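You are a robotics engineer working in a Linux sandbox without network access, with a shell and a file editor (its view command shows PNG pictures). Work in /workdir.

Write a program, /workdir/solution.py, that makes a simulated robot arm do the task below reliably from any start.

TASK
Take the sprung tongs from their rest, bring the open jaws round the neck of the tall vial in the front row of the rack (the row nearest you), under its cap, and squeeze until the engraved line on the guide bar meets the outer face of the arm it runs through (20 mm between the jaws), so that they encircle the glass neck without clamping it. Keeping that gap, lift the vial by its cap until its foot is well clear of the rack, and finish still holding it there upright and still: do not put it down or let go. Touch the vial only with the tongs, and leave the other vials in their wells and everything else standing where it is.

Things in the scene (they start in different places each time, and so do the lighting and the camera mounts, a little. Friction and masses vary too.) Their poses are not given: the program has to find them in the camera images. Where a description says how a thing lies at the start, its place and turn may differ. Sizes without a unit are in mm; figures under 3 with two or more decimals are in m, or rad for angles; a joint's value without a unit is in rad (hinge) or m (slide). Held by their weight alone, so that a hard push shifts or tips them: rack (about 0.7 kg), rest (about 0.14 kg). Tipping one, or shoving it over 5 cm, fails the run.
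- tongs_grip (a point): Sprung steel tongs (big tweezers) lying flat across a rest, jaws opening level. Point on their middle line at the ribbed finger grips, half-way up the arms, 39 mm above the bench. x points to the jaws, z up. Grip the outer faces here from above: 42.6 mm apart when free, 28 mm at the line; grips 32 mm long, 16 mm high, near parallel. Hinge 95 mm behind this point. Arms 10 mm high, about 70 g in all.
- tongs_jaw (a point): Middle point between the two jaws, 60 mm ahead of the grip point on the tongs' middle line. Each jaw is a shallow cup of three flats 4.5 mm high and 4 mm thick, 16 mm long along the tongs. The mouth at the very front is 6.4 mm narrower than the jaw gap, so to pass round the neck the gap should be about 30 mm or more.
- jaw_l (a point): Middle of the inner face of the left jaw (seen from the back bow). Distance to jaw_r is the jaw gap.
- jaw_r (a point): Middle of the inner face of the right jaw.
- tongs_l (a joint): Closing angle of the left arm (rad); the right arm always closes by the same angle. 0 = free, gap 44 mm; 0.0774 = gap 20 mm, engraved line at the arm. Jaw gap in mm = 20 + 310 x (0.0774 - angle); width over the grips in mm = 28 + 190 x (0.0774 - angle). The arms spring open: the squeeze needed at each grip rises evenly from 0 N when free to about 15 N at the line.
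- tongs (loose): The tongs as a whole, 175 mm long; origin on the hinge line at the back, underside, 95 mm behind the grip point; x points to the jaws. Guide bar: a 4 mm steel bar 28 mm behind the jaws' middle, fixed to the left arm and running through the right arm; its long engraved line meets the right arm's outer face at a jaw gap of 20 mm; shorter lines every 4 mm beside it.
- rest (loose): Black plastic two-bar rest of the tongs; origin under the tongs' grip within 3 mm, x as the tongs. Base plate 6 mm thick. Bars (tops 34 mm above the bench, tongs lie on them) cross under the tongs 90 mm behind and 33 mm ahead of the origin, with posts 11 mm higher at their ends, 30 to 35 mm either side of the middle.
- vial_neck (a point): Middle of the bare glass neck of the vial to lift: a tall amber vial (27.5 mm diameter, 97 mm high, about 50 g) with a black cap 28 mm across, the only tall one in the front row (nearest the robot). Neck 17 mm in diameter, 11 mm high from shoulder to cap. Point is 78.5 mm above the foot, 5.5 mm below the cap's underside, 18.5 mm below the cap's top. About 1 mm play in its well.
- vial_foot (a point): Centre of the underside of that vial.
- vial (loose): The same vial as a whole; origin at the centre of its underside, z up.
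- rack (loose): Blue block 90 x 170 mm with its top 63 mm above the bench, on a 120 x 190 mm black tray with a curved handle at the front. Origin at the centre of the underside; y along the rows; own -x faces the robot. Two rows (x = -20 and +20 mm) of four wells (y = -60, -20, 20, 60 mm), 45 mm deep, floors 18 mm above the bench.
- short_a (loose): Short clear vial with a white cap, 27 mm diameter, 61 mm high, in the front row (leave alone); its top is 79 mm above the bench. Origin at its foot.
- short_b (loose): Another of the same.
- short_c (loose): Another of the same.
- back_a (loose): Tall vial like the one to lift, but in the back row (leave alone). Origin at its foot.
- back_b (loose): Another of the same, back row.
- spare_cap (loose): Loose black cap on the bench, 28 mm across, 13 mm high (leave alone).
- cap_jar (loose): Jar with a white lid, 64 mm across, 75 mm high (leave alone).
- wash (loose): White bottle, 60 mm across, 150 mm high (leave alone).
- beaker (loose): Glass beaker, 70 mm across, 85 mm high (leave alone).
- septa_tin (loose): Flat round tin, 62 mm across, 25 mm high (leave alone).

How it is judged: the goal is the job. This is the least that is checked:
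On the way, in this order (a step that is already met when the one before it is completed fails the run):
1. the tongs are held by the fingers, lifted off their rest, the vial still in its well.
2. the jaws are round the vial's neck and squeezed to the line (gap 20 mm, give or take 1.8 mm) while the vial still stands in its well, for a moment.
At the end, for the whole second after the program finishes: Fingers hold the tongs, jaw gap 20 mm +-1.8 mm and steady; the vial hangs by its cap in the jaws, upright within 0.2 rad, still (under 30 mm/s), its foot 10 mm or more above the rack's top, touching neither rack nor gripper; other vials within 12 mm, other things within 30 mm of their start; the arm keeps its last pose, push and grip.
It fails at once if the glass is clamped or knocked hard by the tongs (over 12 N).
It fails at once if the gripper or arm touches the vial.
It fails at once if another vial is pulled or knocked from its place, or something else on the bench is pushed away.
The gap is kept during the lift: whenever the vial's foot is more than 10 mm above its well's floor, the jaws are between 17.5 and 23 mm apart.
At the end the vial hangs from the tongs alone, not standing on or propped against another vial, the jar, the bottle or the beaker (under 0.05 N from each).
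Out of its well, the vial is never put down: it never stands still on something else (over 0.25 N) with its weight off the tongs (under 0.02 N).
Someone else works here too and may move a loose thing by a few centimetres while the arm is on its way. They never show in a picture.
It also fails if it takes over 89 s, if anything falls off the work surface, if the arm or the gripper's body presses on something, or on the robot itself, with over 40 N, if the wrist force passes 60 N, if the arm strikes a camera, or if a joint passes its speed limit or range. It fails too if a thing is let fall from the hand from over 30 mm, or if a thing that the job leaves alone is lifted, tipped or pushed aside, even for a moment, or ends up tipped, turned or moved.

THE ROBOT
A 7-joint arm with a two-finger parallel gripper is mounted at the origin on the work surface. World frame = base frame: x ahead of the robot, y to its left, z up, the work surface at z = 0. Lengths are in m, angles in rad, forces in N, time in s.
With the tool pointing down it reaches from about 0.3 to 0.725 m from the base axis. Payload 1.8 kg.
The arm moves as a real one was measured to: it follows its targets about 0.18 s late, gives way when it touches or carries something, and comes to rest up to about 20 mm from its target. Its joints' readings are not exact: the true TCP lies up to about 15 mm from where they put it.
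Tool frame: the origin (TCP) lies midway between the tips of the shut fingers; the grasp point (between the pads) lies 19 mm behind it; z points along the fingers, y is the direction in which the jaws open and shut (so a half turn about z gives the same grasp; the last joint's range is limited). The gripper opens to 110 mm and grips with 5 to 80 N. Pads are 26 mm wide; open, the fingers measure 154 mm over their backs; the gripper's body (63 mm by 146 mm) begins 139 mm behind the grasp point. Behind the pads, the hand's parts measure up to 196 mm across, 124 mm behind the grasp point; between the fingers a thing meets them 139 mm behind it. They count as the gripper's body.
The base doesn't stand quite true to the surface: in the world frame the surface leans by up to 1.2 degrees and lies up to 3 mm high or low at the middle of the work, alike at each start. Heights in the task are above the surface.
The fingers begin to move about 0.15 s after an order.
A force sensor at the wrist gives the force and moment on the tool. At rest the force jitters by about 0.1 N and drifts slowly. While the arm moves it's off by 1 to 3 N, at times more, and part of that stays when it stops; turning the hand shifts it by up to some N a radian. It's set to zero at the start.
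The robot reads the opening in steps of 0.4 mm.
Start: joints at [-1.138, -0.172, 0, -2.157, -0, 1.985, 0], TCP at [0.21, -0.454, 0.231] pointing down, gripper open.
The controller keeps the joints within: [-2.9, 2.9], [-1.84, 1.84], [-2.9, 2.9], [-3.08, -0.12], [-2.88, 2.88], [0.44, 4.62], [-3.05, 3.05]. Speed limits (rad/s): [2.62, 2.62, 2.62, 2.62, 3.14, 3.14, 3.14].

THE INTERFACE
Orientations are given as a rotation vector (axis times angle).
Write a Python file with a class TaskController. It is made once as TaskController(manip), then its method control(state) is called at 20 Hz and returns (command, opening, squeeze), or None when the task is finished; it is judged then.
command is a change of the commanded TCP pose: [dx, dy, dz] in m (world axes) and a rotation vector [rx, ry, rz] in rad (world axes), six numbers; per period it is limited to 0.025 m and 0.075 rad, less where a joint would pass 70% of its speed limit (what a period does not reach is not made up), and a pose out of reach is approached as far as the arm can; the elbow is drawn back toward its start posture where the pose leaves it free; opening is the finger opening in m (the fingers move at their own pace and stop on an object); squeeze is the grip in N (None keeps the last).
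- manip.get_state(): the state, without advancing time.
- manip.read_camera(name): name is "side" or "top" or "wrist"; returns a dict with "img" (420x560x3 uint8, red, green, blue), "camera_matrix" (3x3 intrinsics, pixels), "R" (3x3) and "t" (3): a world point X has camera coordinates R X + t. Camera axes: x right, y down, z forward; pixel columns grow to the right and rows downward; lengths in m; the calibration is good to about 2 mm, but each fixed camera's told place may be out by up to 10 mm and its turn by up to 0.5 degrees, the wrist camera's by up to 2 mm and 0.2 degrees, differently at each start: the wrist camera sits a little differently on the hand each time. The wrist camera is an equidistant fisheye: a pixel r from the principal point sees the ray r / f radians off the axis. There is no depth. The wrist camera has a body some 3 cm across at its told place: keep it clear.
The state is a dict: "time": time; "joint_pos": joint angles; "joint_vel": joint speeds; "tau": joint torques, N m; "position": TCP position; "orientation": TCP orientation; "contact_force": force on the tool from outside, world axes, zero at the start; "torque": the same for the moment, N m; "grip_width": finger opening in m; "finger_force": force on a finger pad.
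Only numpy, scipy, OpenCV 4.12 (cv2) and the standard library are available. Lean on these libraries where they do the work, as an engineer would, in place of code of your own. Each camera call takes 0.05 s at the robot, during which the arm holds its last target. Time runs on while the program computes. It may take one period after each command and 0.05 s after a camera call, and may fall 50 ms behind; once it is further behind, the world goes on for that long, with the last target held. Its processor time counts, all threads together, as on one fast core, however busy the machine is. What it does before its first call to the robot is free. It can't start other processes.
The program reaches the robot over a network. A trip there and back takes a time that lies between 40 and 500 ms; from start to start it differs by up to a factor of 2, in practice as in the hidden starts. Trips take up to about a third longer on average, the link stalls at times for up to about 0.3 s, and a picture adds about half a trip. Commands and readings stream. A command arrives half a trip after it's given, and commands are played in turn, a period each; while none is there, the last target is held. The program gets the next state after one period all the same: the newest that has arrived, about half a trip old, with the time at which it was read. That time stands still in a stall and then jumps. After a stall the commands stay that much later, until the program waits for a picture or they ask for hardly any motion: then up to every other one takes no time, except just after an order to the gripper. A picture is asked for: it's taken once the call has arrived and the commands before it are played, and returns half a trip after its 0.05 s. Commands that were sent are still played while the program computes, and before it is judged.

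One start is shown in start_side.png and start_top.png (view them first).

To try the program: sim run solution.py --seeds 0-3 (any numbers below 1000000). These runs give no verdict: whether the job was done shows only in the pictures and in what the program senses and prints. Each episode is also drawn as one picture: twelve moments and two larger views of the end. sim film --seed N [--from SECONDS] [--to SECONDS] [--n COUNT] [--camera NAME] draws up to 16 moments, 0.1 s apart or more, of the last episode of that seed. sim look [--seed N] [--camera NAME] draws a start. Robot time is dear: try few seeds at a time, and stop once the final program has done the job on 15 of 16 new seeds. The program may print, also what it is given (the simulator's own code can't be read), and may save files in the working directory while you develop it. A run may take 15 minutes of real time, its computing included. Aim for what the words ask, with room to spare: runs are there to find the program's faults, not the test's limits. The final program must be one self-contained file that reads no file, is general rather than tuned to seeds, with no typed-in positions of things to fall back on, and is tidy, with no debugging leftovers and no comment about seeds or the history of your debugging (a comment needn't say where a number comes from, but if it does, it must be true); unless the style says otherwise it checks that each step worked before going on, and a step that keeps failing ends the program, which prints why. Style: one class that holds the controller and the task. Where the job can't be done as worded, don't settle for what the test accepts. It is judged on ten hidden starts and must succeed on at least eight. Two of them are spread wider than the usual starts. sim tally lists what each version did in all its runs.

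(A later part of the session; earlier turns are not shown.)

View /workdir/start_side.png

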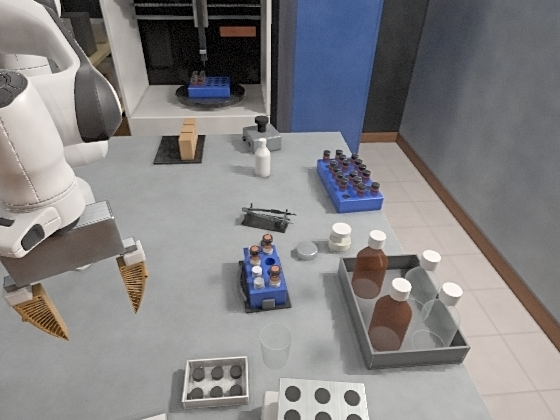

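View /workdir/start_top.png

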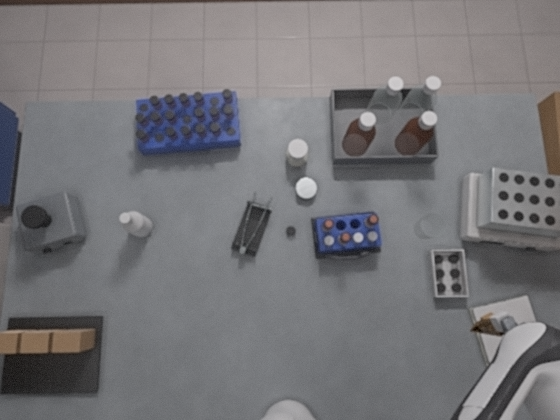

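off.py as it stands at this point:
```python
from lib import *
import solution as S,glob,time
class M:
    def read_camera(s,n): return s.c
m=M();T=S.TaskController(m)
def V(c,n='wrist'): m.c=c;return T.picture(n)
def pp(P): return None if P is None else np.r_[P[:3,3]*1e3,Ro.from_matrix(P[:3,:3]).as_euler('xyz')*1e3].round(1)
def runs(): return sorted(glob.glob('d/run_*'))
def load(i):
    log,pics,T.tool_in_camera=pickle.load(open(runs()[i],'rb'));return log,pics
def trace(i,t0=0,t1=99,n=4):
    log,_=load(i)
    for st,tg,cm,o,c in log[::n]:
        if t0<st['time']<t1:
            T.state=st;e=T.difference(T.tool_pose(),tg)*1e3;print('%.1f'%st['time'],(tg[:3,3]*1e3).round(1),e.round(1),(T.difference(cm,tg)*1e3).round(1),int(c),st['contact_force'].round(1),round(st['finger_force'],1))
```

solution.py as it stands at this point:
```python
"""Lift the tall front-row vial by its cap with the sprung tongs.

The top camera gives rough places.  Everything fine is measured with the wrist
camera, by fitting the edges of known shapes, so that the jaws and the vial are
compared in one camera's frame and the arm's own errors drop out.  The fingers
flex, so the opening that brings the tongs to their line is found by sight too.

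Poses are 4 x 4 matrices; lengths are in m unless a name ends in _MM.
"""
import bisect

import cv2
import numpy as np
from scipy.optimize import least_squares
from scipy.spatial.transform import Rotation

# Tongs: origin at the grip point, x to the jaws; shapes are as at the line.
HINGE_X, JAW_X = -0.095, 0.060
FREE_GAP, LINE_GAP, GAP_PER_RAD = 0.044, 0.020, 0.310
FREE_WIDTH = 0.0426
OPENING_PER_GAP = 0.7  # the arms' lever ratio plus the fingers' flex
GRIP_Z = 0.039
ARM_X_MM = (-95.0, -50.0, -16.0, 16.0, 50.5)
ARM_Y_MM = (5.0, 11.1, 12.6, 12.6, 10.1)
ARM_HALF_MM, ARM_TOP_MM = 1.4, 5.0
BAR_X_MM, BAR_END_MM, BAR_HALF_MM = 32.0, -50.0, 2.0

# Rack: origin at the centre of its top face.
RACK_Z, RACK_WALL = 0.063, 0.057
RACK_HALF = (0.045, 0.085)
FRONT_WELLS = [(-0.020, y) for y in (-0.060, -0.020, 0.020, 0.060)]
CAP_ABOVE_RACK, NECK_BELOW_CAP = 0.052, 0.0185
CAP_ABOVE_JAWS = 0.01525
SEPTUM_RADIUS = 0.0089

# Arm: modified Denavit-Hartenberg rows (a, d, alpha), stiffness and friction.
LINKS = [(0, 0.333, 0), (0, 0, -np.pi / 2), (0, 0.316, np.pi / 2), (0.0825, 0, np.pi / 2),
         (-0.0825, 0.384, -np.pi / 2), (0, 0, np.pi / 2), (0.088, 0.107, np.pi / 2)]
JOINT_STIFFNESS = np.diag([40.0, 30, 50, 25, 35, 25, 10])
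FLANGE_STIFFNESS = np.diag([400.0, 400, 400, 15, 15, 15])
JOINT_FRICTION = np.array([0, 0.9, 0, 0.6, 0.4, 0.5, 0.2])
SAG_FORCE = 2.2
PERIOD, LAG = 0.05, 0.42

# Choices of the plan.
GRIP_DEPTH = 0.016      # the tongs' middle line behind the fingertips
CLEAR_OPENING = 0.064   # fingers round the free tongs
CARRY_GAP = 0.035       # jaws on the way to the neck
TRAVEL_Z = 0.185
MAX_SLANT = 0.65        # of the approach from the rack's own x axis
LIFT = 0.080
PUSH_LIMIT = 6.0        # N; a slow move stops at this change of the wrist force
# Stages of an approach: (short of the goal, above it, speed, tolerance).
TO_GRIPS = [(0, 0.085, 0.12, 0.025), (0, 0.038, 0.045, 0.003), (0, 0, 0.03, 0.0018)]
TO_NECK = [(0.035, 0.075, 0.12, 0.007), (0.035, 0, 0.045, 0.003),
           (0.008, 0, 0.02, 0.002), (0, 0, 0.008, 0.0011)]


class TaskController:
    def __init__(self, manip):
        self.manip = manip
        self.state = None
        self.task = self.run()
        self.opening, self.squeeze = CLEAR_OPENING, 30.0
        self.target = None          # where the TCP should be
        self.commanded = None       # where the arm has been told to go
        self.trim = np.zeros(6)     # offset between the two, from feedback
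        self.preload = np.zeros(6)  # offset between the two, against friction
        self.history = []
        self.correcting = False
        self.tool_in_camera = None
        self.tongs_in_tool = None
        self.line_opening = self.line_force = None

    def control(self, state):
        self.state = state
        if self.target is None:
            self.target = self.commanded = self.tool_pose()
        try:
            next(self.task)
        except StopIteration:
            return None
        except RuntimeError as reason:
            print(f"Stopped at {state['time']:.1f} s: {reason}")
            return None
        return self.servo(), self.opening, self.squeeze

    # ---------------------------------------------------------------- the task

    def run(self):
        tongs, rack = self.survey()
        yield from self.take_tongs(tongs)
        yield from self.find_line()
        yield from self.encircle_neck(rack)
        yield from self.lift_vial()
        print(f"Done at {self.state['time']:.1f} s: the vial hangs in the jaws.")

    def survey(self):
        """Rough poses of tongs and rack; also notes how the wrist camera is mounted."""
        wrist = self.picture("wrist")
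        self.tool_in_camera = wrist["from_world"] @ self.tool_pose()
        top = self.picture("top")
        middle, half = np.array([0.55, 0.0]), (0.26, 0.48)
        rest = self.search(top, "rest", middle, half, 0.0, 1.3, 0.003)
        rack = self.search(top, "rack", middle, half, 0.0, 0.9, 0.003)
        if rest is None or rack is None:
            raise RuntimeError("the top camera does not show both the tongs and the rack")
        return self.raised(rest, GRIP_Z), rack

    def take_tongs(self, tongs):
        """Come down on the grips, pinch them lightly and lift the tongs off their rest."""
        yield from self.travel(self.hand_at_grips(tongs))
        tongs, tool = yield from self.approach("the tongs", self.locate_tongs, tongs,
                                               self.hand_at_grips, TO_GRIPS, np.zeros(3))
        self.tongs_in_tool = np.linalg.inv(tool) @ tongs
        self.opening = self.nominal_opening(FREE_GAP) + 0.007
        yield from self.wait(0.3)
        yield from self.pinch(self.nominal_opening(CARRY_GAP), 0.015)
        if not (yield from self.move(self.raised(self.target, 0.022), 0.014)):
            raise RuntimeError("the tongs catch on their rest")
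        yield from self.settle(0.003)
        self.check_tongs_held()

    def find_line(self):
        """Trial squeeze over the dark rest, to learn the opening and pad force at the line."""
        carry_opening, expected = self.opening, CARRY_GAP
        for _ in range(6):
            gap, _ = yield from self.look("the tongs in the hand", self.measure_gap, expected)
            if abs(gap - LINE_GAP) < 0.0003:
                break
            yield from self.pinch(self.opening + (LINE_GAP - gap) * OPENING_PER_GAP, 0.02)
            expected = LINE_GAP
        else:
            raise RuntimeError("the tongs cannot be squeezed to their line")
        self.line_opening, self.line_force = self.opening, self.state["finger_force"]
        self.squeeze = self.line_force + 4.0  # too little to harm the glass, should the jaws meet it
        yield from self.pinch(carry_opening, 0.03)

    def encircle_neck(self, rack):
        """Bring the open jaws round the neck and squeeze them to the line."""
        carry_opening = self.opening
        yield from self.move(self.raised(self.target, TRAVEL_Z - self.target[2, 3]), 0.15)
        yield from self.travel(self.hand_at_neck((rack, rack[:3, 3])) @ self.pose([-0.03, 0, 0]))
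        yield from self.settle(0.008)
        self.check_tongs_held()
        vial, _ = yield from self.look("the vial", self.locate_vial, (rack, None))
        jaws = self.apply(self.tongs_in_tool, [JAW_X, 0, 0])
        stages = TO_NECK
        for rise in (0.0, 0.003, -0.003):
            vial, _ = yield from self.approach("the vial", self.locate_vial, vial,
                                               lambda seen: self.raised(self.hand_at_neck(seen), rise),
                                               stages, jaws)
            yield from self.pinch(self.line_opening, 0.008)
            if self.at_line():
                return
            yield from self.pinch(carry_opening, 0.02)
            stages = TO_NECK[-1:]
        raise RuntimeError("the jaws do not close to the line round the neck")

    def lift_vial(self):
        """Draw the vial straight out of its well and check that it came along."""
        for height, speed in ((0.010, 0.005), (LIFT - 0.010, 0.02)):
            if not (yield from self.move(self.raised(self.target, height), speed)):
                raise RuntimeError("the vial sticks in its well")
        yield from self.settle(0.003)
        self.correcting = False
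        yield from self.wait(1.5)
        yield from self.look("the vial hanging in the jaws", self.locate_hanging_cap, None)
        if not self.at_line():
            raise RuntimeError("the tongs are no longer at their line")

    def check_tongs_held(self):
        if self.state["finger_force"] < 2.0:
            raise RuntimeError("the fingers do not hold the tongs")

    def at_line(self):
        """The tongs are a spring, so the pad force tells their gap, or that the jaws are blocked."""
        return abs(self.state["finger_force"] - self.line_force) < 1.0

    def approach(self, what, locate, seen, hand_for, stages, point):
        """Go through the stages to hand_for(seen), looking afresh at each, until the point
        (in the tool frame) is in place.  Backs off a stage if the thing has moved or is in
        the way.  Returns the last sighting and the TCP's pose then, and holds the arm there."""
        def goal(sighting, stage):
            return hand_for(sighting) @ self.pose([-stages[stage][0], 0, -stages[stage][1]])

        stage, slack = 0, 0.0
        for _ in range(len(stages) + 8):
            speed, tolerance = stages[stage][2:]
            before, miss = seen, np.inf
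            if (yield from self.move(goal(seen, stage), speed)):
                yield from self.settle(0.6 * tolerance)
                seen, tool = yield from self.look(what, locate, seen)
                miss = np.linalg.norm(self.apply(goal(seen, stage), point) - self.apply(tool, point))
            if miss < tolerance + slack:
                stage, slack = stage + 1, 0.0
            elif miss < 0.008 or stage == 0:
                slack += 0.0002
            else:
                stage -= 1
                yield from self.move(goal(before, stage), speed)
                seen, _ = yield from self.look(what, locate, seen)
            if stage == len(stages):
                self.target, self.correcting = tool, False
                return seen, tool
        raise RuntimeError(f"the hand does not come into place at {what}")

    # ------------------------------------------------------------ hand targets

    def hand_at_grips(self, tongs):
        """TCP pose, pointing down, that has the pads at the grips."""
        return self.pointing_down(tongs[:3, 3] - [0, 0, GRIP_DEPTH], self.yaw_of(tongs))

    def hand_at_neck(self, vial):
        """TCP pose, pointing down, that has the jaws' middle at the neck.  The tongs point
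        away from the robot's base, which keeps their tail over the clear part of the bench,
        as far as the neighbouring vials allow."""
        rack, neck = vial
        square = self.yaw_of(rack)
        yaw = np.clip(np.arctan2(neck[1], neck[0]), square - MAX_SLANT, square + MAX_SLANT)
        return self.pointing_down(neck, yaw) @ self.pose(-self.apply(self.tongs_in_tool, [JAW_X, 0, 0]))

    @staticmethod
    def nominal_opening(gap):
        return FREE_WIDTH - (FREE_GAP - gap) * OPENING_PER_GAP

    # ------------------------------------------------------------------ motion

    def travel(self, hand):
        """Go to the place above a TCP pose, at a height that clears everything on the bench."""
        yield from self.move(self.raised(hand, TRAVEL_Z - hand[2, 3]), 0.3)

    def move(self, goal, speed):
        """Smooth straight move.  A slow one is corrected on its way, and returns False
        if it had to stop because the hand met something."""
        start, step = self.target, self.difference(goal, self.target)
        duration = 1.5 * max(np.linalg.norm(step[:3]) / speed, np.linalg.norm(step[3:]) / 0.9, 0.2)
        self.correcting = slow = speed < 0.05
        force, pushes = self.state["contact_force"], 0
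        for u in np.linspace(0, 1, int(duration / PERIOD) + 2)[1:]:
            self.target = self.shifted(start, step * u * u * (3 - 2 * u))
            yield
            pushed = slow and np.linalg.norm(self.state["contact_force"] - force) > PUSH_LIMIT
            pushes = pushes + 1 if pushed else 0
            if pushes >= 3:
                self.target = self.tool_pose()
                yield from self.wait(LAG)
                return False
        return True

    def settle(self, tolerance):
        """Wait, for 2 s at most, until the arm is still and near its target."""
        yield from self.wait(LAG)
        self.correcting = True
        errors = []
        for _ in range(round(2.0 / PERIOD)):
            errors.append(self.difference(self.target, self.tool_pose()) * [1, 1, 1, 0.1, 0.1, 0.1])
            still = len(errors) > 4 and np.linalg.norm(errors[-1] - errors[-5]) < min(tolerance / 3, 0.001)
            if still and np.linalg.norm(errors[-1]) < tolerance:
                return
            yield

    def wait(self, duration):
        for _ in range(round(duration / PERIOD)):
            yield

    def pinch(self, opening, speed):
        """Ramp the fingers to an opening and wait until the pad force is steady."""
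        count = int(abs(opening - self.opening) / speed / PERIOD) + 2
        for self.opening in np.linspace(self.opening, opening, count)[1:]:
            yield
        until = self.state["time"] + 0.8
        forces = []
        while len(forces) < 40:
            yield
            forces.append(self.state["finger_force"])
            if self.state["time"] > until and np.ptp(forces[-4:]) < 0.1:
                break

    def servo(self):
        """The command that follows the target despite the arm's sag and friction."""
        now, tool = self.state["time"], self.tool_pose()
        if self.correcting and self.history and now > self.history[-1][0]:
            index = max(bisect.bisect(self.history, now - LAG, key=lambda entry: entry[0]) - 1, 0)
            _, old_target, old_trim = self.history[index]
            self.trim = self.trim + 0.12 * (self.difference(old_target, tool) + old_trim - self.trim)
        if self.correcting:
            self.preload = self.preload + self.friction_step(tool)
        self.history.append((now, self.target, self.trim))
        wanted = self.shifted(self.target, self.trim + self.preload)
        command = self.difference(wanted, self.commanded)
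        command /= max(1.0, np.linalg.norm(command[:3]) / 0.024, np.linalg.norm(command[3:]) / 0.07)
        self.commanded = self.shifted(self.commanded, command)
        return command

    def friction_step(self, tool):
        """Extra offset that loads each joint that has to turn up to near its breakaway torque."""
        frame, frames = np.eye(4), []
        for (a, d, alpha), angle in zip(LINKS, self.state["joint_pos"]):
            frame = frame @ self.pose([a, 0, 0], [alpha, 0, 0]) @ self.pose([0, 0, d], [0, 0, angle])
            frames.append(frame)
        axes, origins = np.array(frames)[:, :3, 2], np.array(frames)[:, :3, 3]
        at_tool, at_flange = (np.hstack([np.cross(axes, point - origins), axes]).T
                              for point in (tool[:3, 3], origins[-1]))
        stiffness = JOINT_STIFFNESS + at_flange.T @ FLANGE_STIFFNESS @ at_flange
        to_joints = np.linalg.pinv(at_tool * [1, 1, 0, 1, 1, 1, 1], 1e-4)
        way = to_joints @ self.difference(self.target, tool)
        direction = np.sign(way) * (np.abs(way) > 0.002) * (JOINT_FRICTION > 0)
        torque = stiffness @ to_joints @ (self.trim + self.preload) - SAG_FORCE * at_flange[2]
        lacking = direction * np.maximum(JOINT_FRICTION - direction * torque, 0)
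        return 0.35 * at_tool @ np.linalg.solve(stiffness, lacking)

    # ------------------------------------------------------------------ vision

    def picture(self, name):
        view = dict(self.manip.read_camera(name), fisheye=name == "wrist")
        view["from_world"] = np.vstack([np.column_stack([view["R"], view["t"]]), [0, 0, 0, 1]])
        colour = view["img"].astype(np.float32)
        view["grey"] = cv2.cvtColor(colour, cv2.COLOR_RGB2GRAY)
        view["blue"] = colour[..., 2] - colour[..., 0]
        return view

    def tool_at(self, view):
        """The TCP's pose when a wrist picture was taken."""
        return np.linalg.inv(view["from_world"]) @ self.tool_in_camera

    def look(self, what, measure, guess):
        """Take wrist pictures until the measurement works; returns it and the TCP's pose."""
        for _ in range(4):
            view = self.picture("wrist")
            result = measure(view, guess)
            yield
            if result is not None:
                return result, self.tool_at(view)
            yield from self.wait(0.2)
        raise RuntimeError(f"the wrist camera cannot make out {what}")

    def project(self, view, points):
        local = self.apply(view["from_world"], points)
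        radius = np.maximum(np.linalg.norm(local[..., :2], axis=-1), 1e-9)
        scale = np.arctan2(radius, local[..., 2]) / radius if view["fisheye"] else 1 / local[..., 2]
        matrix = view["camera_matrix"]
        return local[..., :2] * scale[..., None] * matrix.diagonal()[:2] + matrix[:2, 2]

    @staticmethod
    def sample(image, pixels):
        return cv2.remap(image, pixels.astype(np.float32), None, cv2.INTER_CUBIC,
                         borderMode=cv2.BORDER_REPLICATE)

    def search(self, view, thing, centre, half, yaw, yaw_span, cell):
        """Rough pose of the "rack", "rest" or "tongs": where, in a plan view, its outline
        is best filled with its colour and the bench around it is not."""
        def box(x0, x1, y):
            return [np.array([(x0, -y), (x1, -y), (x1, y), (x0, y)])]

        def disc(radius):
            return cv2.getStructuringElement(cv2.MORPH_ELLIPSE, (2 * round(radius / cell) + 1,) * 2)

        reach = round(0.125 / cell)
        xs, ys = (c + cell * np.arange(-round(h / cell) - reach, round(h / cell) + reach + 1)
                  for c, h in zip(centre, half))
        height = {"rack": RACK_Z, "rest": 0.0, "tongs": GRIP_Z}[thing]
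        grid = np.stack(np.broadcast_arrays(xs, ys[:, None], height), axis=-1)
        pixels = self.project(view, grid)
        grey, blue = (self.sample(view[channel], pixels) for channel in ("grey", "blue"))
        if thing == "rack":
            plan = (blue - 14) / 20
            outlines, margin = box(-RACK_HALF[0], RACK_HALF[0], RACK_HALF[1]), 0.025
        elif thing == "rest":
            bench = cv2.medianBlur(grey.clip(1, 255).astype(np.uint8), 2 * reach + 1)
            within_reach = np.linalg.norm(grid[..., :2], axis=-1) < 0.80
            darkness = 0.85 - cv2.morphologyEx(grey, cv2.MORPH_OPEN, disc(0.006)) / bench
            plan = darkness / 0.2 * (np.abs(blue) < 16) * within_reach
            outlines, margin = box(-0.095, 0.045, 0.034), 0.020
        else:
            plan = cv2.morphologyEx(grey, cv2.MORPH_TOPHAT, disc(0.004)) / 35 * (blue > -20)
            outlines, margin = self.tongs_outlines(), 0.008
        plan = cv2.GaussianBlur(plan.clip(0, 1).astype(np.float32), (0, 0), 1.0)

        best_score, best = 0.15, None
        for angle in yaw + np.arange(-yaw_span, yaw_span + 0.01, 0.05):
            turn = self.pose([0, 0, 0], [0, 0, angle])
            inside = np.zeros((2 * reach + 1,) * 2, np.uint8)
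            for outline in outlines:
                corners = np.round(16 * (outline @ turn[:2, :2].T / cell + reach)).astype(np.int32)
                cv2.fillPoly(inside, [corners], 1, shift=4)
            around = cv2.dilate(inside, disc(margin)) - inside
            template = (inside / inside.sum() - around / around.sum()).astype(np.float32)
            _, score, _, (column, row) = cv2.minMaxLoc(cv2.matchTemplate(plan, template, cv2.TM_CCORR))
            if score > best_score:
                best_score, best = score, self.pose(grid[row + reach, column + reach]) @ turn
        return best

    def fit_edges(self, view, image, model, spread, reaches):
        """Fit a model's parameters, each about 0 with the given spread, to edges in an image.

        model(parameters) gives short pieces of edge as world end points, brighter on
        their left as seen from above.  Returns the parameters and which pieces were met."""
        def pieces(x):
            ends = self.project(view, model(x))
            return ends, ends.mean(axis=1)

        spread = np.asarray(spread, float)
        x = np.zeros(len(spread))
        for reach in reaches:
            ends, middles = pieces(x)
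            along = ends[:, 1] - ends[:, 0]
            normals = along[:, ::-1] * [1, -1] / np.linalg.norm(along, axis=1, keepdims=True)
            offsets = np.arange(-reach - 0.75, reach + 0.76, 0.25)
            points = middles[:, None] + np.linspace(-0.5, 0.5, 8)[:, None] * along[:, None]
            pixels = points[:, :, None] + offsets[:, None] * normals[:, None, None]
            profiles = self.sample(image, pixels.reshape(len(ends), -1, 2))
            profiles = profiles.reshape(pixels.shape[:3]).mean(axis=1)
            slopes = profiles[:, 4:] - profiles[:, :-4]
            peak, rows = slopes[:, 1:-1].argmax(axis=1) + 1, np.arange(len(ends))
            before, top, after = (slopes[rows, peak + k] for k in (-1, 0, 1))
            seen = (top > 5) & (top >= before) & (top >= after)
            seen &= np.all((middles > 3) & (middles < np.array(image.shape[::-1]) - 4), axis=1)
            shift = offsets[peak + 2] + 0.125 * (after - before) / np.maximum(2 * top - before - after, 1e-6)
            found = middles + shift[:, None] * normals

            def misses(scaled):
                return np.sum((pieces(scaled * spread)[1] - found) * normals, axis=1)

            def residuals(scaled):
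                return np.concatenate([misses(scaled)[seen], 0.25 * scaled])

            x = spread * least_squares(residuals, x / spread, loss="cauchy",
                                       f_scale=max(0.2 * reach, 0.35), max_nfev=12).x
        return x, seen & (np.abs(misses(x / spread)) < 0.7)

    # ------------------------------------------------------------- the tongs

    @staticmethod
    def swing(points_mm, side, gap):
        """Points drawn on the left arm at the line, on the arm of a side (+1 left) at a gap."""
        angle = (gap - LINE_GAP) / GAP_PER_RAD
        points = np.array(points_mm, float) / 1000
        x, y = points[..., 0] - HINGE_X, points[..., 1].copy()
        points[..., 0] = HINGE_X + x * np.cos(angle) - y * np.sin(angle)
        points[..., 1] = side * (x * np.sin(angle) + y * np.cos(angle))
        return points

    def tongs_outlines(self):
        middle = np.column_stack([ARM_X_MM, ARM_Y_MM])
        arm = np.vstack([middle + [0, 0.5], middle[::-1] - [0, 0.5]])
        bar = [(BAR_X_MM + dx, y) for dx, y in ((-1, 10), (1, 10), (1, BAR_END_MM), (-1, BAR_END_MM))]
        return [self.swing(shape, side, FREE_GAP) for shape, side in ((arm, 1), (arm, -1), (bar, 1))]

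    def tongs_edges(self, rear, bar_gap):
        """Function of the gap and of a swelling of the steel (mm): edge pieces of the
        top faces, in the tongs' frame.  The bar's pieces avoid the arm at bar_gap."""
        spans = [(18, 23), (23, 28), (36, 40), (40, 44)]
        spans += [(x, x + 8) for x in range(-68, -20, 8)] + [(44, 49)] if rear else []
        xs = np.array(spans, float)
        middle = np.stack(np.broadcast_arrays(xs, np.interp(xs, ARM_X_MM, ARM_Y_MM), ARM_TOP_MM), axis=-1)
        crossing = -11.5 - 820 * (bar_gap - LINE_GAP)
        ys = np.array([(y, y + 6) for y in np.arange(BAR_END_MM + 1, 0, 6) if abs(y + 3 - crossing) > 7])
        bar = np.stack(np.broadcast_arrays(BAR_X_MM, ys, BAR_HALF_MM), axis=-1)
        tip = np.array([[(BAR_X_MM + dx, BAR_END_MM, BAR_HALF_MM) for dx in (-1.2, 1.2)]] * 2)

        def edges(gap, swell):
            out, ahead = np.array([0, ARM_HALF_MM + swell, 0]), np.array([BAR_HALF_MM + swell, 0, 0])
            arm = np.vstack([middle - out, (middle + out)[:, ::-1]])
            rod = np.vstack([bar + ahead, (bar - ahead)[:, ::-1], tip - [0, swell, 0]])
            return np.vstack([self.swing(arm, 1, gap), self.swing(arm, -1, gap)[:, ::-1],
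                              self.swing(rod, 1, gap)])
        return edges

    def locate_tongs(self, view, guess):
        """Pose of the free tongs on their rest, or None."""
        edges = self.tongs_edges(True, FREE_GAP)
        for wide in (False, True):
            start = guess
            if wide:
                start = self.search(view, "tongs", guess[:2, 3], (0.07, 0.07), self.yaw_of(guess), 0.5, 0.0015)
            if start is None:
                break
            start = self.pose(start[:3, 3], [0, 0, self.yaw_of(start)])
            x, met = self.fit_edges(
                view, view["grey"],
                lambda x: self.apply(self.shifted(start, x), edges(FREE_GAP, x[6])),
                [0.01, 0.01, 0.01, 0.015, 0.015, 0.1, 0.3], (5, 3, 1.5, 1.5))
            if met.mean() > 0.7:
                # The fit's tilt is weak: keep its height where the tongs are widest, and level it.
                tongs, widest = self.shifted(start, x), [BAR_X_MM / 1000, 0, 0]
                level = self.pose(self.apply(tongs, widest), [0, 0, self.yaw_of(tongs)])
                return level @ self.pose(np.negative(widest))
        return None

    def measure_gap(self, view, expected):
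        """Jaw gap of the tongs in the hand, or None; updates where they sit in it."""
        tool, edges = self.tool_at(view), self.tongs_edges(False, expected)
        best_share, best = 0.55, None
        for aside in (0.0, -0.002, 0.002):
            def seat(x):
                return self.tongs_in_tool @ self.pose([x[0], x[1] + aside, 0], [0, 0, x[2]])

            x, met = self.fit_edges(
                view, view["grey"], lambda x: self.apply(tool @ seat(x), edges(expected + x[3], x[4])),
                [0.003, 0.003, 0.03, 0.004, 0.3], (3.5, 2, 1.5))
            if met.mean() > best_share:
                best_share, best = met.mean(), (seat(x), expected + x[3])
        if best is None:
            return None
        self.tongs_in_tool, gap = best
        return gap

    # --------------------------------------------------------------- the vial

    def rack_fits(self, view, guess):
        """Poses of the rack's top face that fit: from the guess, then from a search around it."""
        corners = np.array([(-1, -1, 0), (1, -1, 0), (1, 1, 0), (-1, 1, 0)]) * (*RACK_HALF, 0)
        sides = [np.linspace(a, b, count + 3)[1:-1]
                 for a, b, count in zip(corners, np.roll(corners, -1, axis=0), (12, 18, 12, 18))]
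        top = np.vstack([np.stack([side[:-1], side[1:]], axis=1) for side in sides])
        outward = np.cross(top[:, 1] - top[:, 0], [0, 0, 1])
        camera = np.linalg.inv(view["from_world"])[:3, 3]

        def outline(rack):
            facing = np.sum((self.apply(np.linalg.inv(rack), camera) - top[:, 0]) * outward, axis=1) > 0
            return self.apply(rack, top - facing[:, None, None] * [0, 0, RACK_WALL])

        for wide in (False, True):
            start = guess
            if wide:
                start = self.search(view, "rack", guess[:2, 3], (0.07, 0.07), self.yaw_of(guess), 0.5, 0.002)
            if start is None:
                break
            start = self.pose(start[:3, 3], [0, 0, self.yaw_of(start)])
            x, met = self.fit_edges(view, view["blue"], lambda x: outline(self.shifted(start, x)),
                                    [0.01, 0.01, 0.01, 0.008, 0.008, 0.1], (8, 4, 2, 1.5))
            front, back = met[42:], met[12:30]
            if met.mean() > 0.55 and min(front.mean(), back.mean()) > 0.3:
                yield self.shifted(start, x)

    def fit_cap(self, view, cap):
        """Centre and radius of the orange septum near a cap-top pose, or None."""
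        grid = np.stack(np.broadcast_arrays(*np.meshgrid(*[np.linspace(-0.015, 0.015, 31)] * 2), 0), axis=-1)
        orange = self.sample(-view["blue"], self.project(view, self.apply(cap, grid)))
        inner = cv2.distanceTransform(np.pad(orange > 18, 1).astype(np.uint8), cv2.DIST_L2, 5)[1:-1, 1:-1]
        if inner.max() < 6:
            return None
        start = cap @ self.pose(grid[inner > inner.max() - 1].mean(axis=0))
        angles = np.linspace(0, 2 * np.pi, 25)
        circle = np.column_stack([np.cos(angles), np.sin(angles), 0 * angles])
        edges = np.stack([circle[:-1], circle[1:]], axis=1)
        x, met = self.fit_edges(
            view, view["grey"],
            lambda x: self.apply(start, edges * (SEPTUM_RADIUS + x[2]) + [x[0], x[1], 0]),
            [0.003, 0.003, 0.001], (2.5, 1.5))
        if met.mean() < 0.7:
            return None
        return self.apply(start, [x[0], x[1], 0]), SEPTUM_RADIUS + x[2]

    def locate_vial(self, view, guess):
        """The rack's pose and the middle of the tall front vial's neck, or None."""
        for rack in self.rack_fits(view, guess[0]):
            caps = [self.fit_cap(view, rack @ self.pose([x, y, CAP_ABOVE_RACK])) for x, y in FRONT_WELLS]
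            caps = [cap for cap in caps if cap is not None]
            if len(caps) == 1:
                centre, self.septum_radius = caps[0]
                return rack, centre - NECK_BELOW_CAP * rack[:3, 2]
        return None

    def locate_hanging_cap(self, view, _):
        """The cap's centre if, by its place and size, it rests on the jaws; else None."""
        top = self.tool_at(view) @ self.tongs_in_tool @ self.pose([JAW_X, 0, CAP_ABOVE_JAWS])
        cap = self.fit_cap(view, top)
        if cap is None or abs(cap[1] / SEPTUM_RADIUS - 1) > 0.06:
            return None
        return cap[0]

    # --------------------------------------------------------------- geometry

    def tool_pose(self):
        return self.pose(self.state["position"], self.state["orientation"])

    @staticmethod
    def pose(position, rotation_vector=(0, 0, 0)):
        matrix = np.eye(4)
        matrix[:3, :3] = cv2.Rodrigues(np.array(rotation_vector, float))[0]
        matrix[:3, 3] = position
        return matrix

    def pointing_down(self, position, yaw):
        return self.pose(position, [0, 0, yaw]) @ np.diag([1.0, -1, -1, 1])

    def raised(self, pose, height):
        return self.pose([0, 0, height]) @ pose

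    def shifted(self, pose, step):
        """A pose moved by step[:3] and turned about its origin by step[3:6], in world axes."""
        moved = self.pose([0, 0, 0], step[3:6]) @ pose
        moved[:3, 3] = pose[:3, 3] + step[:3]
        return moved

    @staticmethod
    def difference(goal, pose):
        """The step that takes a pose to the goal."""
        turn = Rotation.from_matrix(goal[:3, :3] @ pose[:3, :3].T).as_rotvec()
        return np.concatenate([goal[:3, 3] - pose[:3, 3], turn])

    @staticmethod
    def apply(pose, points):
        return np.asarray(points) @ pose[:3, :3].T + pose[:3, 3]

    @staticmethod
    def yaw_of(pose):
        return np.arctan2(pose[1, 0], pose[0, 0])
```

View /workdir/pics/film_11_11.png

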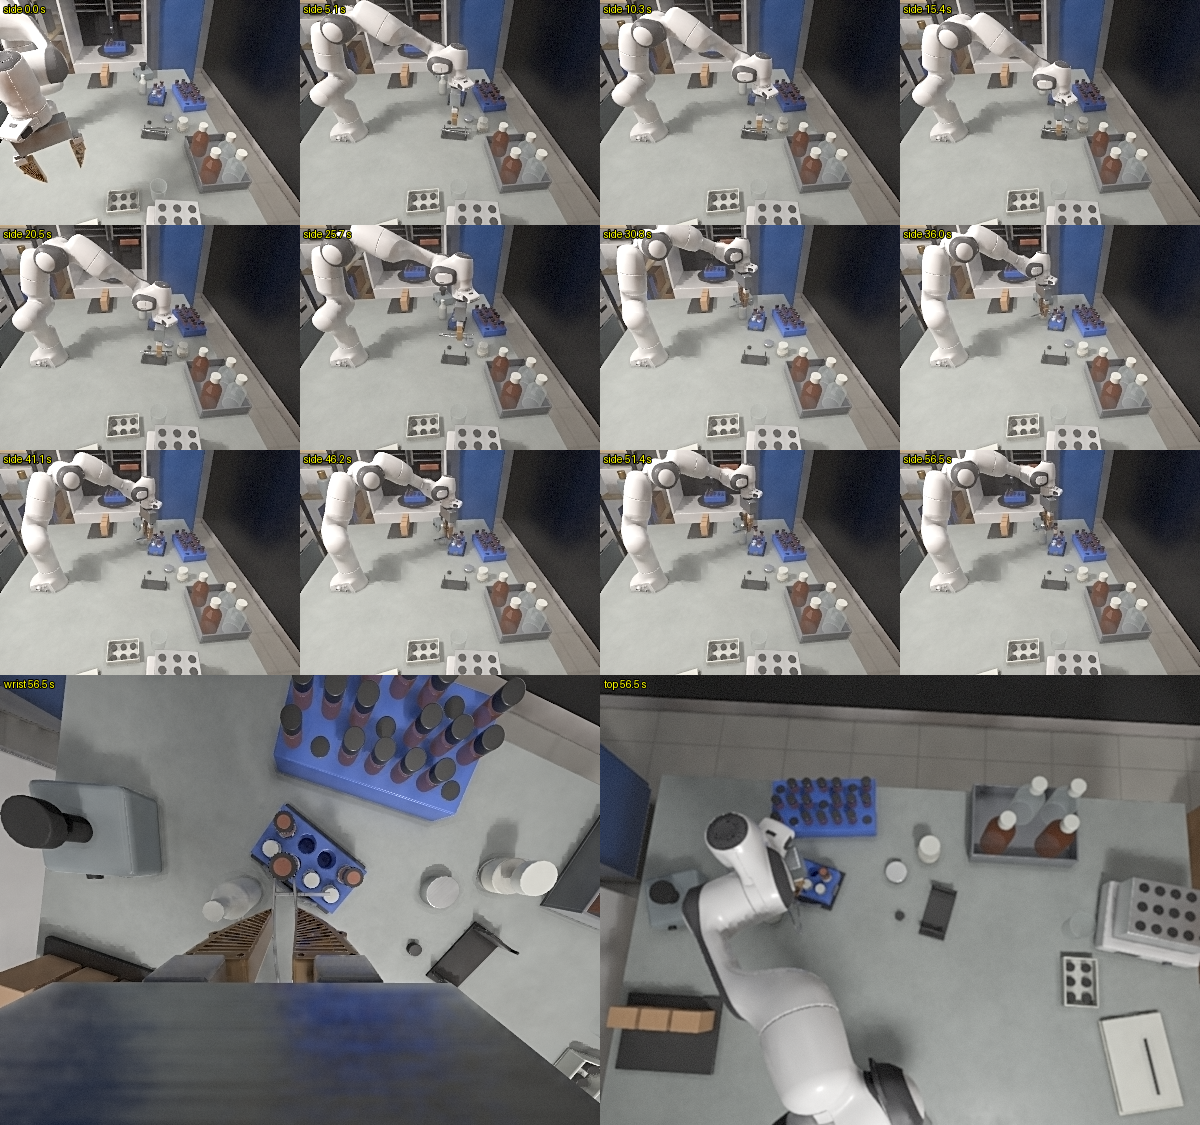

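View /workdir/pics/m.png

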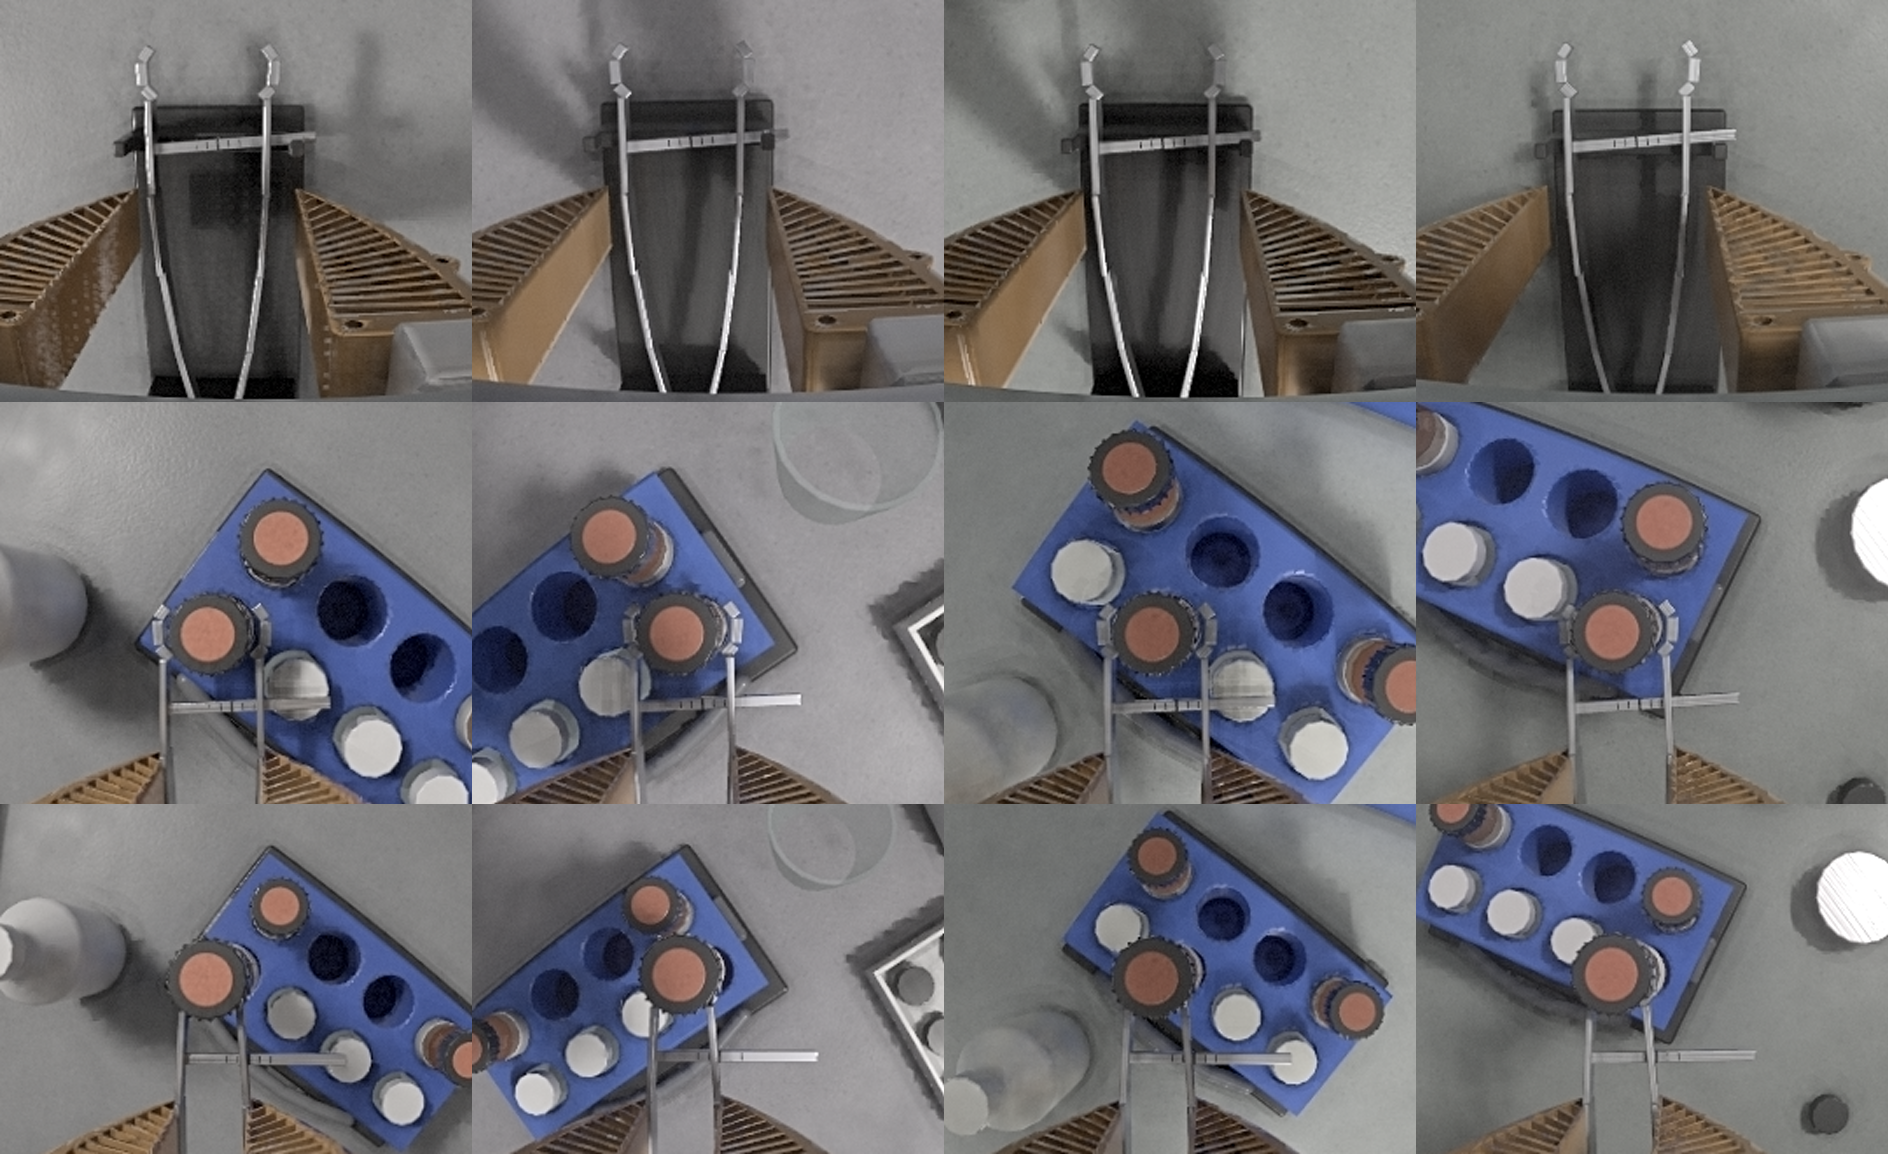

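```bash
cd /workdir; cat > t6.py <<'E'
from off import *
A=[];B=[];C=[]
for i in range(len(runs())):
    log,pics=load(i);G=[j for j,p in enumerate(pics) if p[0]=='gap' and p[4] and abs(p[4]-.02)<.0003]
    if not G: continue
    j=G[0];tt=[p[3] for p in pics[j+1:] if p[3] is not None][0]
    def r(c,tt,dz=.002):
        P=T.tool_at(V(c))@tt@T.pose([0,0,dz]);X,Y=np.meshgrid(np.arange(15,76,.1),np.arange(30,-30,-.1));return T.sample(V(c)['grey'],T.project(V(c),T.apply(P,np.stack([X,Y,0*X],-1)/1e3)))
    A.append(r(pics[j][1],tt))
    h=[p for p in pics if p[0]=='hang']
    if h:B.append(r(h[-1][1],tt))
    p=[p for p in pics if p[0]=='tongs'][-1];C.append(r(p[1],np.linalg.inv(T.tool_at(V(p[1])))@p[4]))
im=np.hstack([np.mean(x,0) for x in(A,B,C)]);im=cv2.cvtColor(cv2.convertScaleAbs(im*1.3),8)
for y in(0,10,-10,14,-14,22,-22,26,-26): im[300-y*10,::8]=(0,0,255)
cv2.imwrite('pics/m.png',im)
a=np.mean(A,0)
for nm,p in(('bar',np.mean(B,0)[:,158:182].mean(1)),('bar',a[:,158:182].mean(1)),('jaw',a[:,420:480].mean(1))):
    g=np.gradient(cv2.GaussianBlur(p[:,None],(0,0),1.5)[:,0]);print(nm,[(round(30-k*.1,1),round(float(g[k]),1)) for k in range(2,598) if abs(g[k])>.8 and abs(g[k])>=abs(g[k-1]) and abs(g[k])>abs(g[k+1])])
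E
python3 t6.py
```

View /workdir/pics/m.png

```text
bar [(24.0, -3.3), (13.0, 1.8), (11.5, 2.1), (10.7, -6.4), (8.0, 1.1), (6.5, 1.4), (5.9, 1.2), (-5.2, -6.3), (-6.0, 5.7), (-7.2, 0.9), (-9.1, -5.2), (-10.2, 5.7), (-11.1, -1.5), (-11.6, 1.4), (-12.7, -9.4), (-14.0, 9.4), (-17.2, -5.7), (-18.0, 8.4), (-21.1, -6.7), (-21.9, 6.8)]
bar [(27.6, -1.1), (25.5, -1.0), (24.4, -1.9), (23.0, -1.0), (22.0, 0.9), (21.1, -1.9), (14.1, -1.8), (13.1, 14.4), (12.2, -3.1), (10.8, -6.8), (9.9, 2.3), (8.6, -1.1), (6.3, 2.4), (-5.1, -6.5), (-6.0, 5.9), (-9.1, -5.0), (-10.1, 8.5), (-11.0, -3.8), (-12.7, -8.1), (-14.0, 7.8), (-15.0, -1.2), (-16.2, 2.6), (-17.2, -4.1), (-18.0, 7.2), (-21.1, -5.4), (-21.9, 6.5)]
jaw [(15.0, -0.9), (13.8, 6.3), (12.8, -5.9), (9.9, -4.9), (8.9, 1.6), (-9.0, -1.1), (-9.8, 8.3), (-10.6, -4.6), (-12.8, 1.9), (-13.7, -6.0), (-14.5, 1.3)]
```

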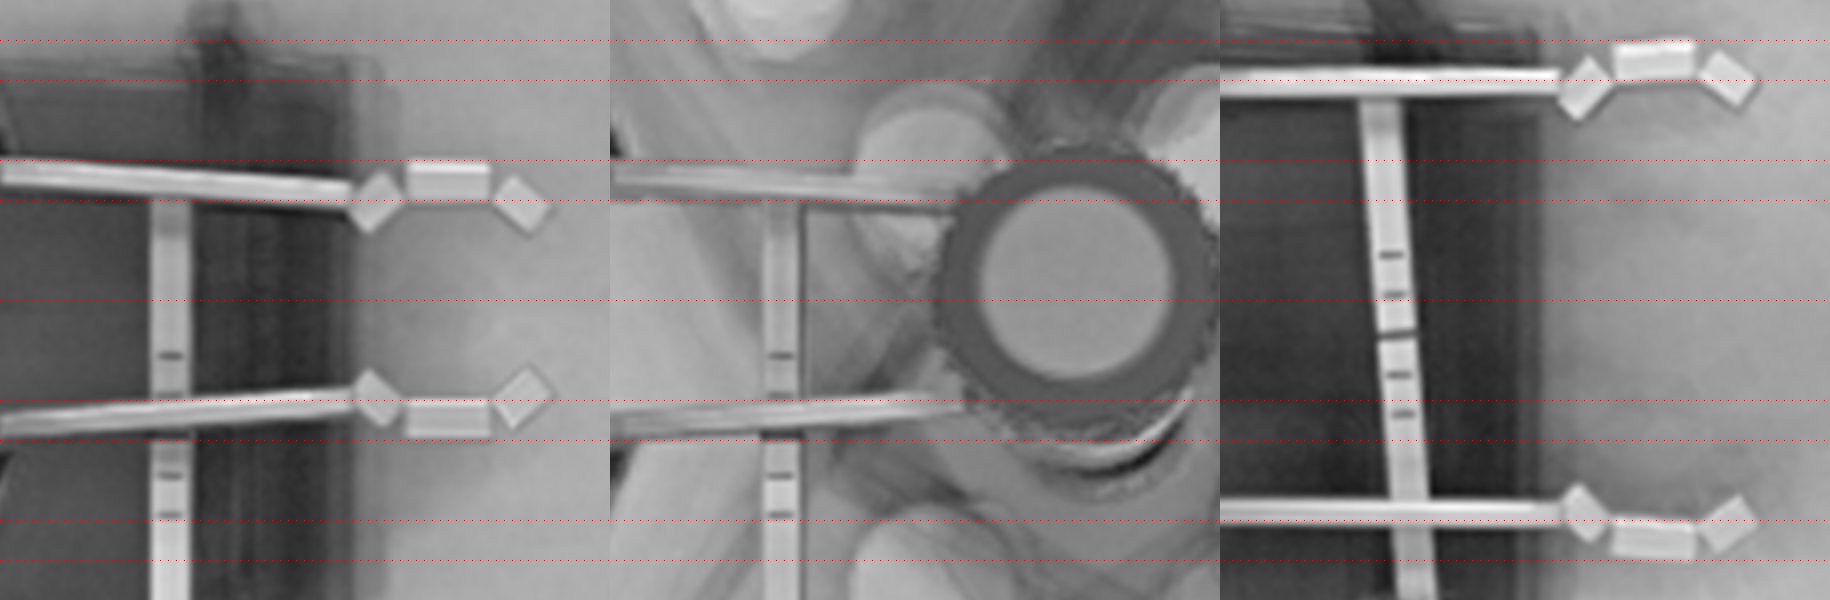

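```bash
cd /workdir; python3 - <<'E'
s=open('solution.py').read()
def rep(a,b):
    global s
    assert a in s,a;s=s.replace(a,b)
rep("CARRY_GAP = 0.035       # jaws on the way to the neck\n","CARRY_GAP = 0.035       # jaws on the way to the neck\nAIMED_GAP = 0.0203      # as measured from the arms, when the line just meets the right one\n")
rep("abs(gap - LINE_GAP) < 0.0003","abs(gap - AIMED_GAP) < 0.00035")
rep("(LINE_GAP - gap) * OPENING_PER_GAP, 0.02)\n            expected = LINE_GAP","(AIMED_GAP - gap) * OPENING_PER_GAP, 0.02)\n            expected = AIMED_GAP")
rep("        self.tongs_in_tool = np.linalg.inv(tool) @ tongs\n","        self.tongs_in_tool = np.linalg.inv(tool) @ tongs\n        self.tongs_in_tool[1, 3] = 0.0  # the fingers centre them\n")
rep("SEPTUM_RADIUS = 0.0089","SEPTUM_RADIUS = 0.00893")
rep('''                centre, self.septum_radius = caps[0]
''','''                # The rack's outline and the septum's size each tell the distance: go between them.
                centre, radius = caps[0]
                centre = view["place"] + (centre - view["place"]) * (SEPTUM_RADIUS / radius) ** 0.5
''')
rep('''        colour = view["img"]''','''        view["place"] = -view["R"].T @ view["t"]
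        colour = view["img"]''')
rep('''        camera = np.linalg.inv(view["from_world"])[:3, 3]
''','')
rep('''            facing = np.sum((self.apply(np.linalg.inv(rack), camera) - top[:, 0]) * outward, axis=1) > 0
''','''            """Where a wall faces the camera, the blue ends at its foot."""
            camera = self.apply(np.linalg.inv(rack), view["place"])
            facing = np.sum((camera - top[:, 0]) * outward, axis=1) > 0
''')
rep('''                return level @ self.pose(np.negative(widest))
''','''                if abs(level[2, 3] - guess[2, 3]) < 0.003:
                    level[2, 3] = (level[2, 3] + guess[2, 3]) / 2
                return level @ self.pose(np.negative(widest))
''')
rep("and level it.\n","and level it.\n                # A height that agrees with the last sighting is averaged with it.\n")
open('solution.py','w').write(s)
w=open('wrap.py').read().replace("    def locate_tongs","    def fit_cap(s,v,c):\n        r=super().fit_cap(v,c)\n        if r is not None: s.septum_radius=r[1]\n        return r\n    def locate_tongs",1)
open('wrap.py','w').write(w)
E
cat > t7.py <<'E'
from off import *
import sys
rng=np.random.default_rng(int(sys.argv[1]));n=bad=none=0
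for i in range(int(sys.argv[2]),len(runs())):
    log,pics=load(i)
    for j,(k,c,g,tt,r,st) in enumerate(pics):
        if k not in('tongs','vial') or r is None: continue
        v=V(c)
        for t in range(3):
            a=rng.uniform(0,6.3);d=rng.uniform(.004,.055);step=np.r_[d*np.cos(a),d*np.sin(a),rng.normal()*.002,0,0,rng.normal()*.1]
            if t==0: step[:2]=d*(r if k=='tongs' else r[0])[:2,int(k=='vial')]*rng.choice([-.6,.6]);step[5]=0
            if k=='tongs': o=T.locate_tongs(v,T.shifted(r,step));e=None if o is None else o[:3,3]-r[:3,3]
            else: o=T.locate_vial(v,(T.shifted(r[0],step),0));e=None if o is None else o[1]-T.locate_vial(v,r)[1]
            n+=1
            if e is None or np.linalg.norm(e)>.002: print(i,j,k,(step*1e3).round(),None if e is None else (e*1e3).round(1))
print(n)
E
python3 t7.py 0 0
```

```text
0 2 tongs [-10.   3.   1.   0.   0.   0.] [-5.4  1.9  0.3]
0 3 tongs [24. -7. -1.  0.  0.  0.] [10.6 -4.1  4.2]
1 2 tongs [ 9.  3. -0.  0.  0.  0.] [8.5 2.5 0.7]
1 3 tongs [-11.  -4.  -1.   0.   0.   0.] [-9.6 -2.2  3. ]
3 2 tongs [-22.   7.  -1.   0.   0.   0.] [-5.4  1.2  2.8]
3 2 tongs [  15.   43.    3.    0.    0. -126.] [ 0.1 -0.3  2. ]
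4 2 tongs [-24.  -5.  -1.   0.   0.   0.] [2.3 0.2 0.4]
4 2 tongs [  -6.   -5.   -3.    0.    0. -104.] [-3.1 -0.6  0.3]
4 2 tongs [-43.  33.   1.   0.   0. -25.] [2.3 0.2 1. ]
4 4 tongs [ 8.  2. -3.  0.  0.  0.] [ 5.2  1.  -1.4]
5 2 tongs [-6.  1. -0.  0.  0.  0.] [-5.1  0.7 -1.1]
5 3 tongs [11. -2. -5.  0.  0.  0.] [10.4 -2.9  6.6]
5 6 tongs [26. -5. -0.  0.  0.  0.] [ 2.3 -0.5  0.1]
6 3 tongs [-15.  -5.   0.   0.   0.   0.] [-13.7  -4.   -0.6]
6 4 tongs [-8. -2. -5.  0.  0.  0.] [-6.8 -1.3  2.8]
6 4 tongs [ 1. 45. -3.  0.  0.  3.] [-7.7 -2.2  1.1]
6 5 tongs [25.  8.  1.  0.  0.  0.] [4.7 1.3 0.9]
6 5 tongs [-21.  20.   1.   0.   0.  52.] [-8.  -2.3  0.4]
6 7 tongs [-16.  -5.   2.   0.   0.   0.] [-2.2 -0.3  0.5]
6 7 tongs [ 5.  2. -1.  0.  0. 60.] [ 4.6  1.3 -0.7]
183
```

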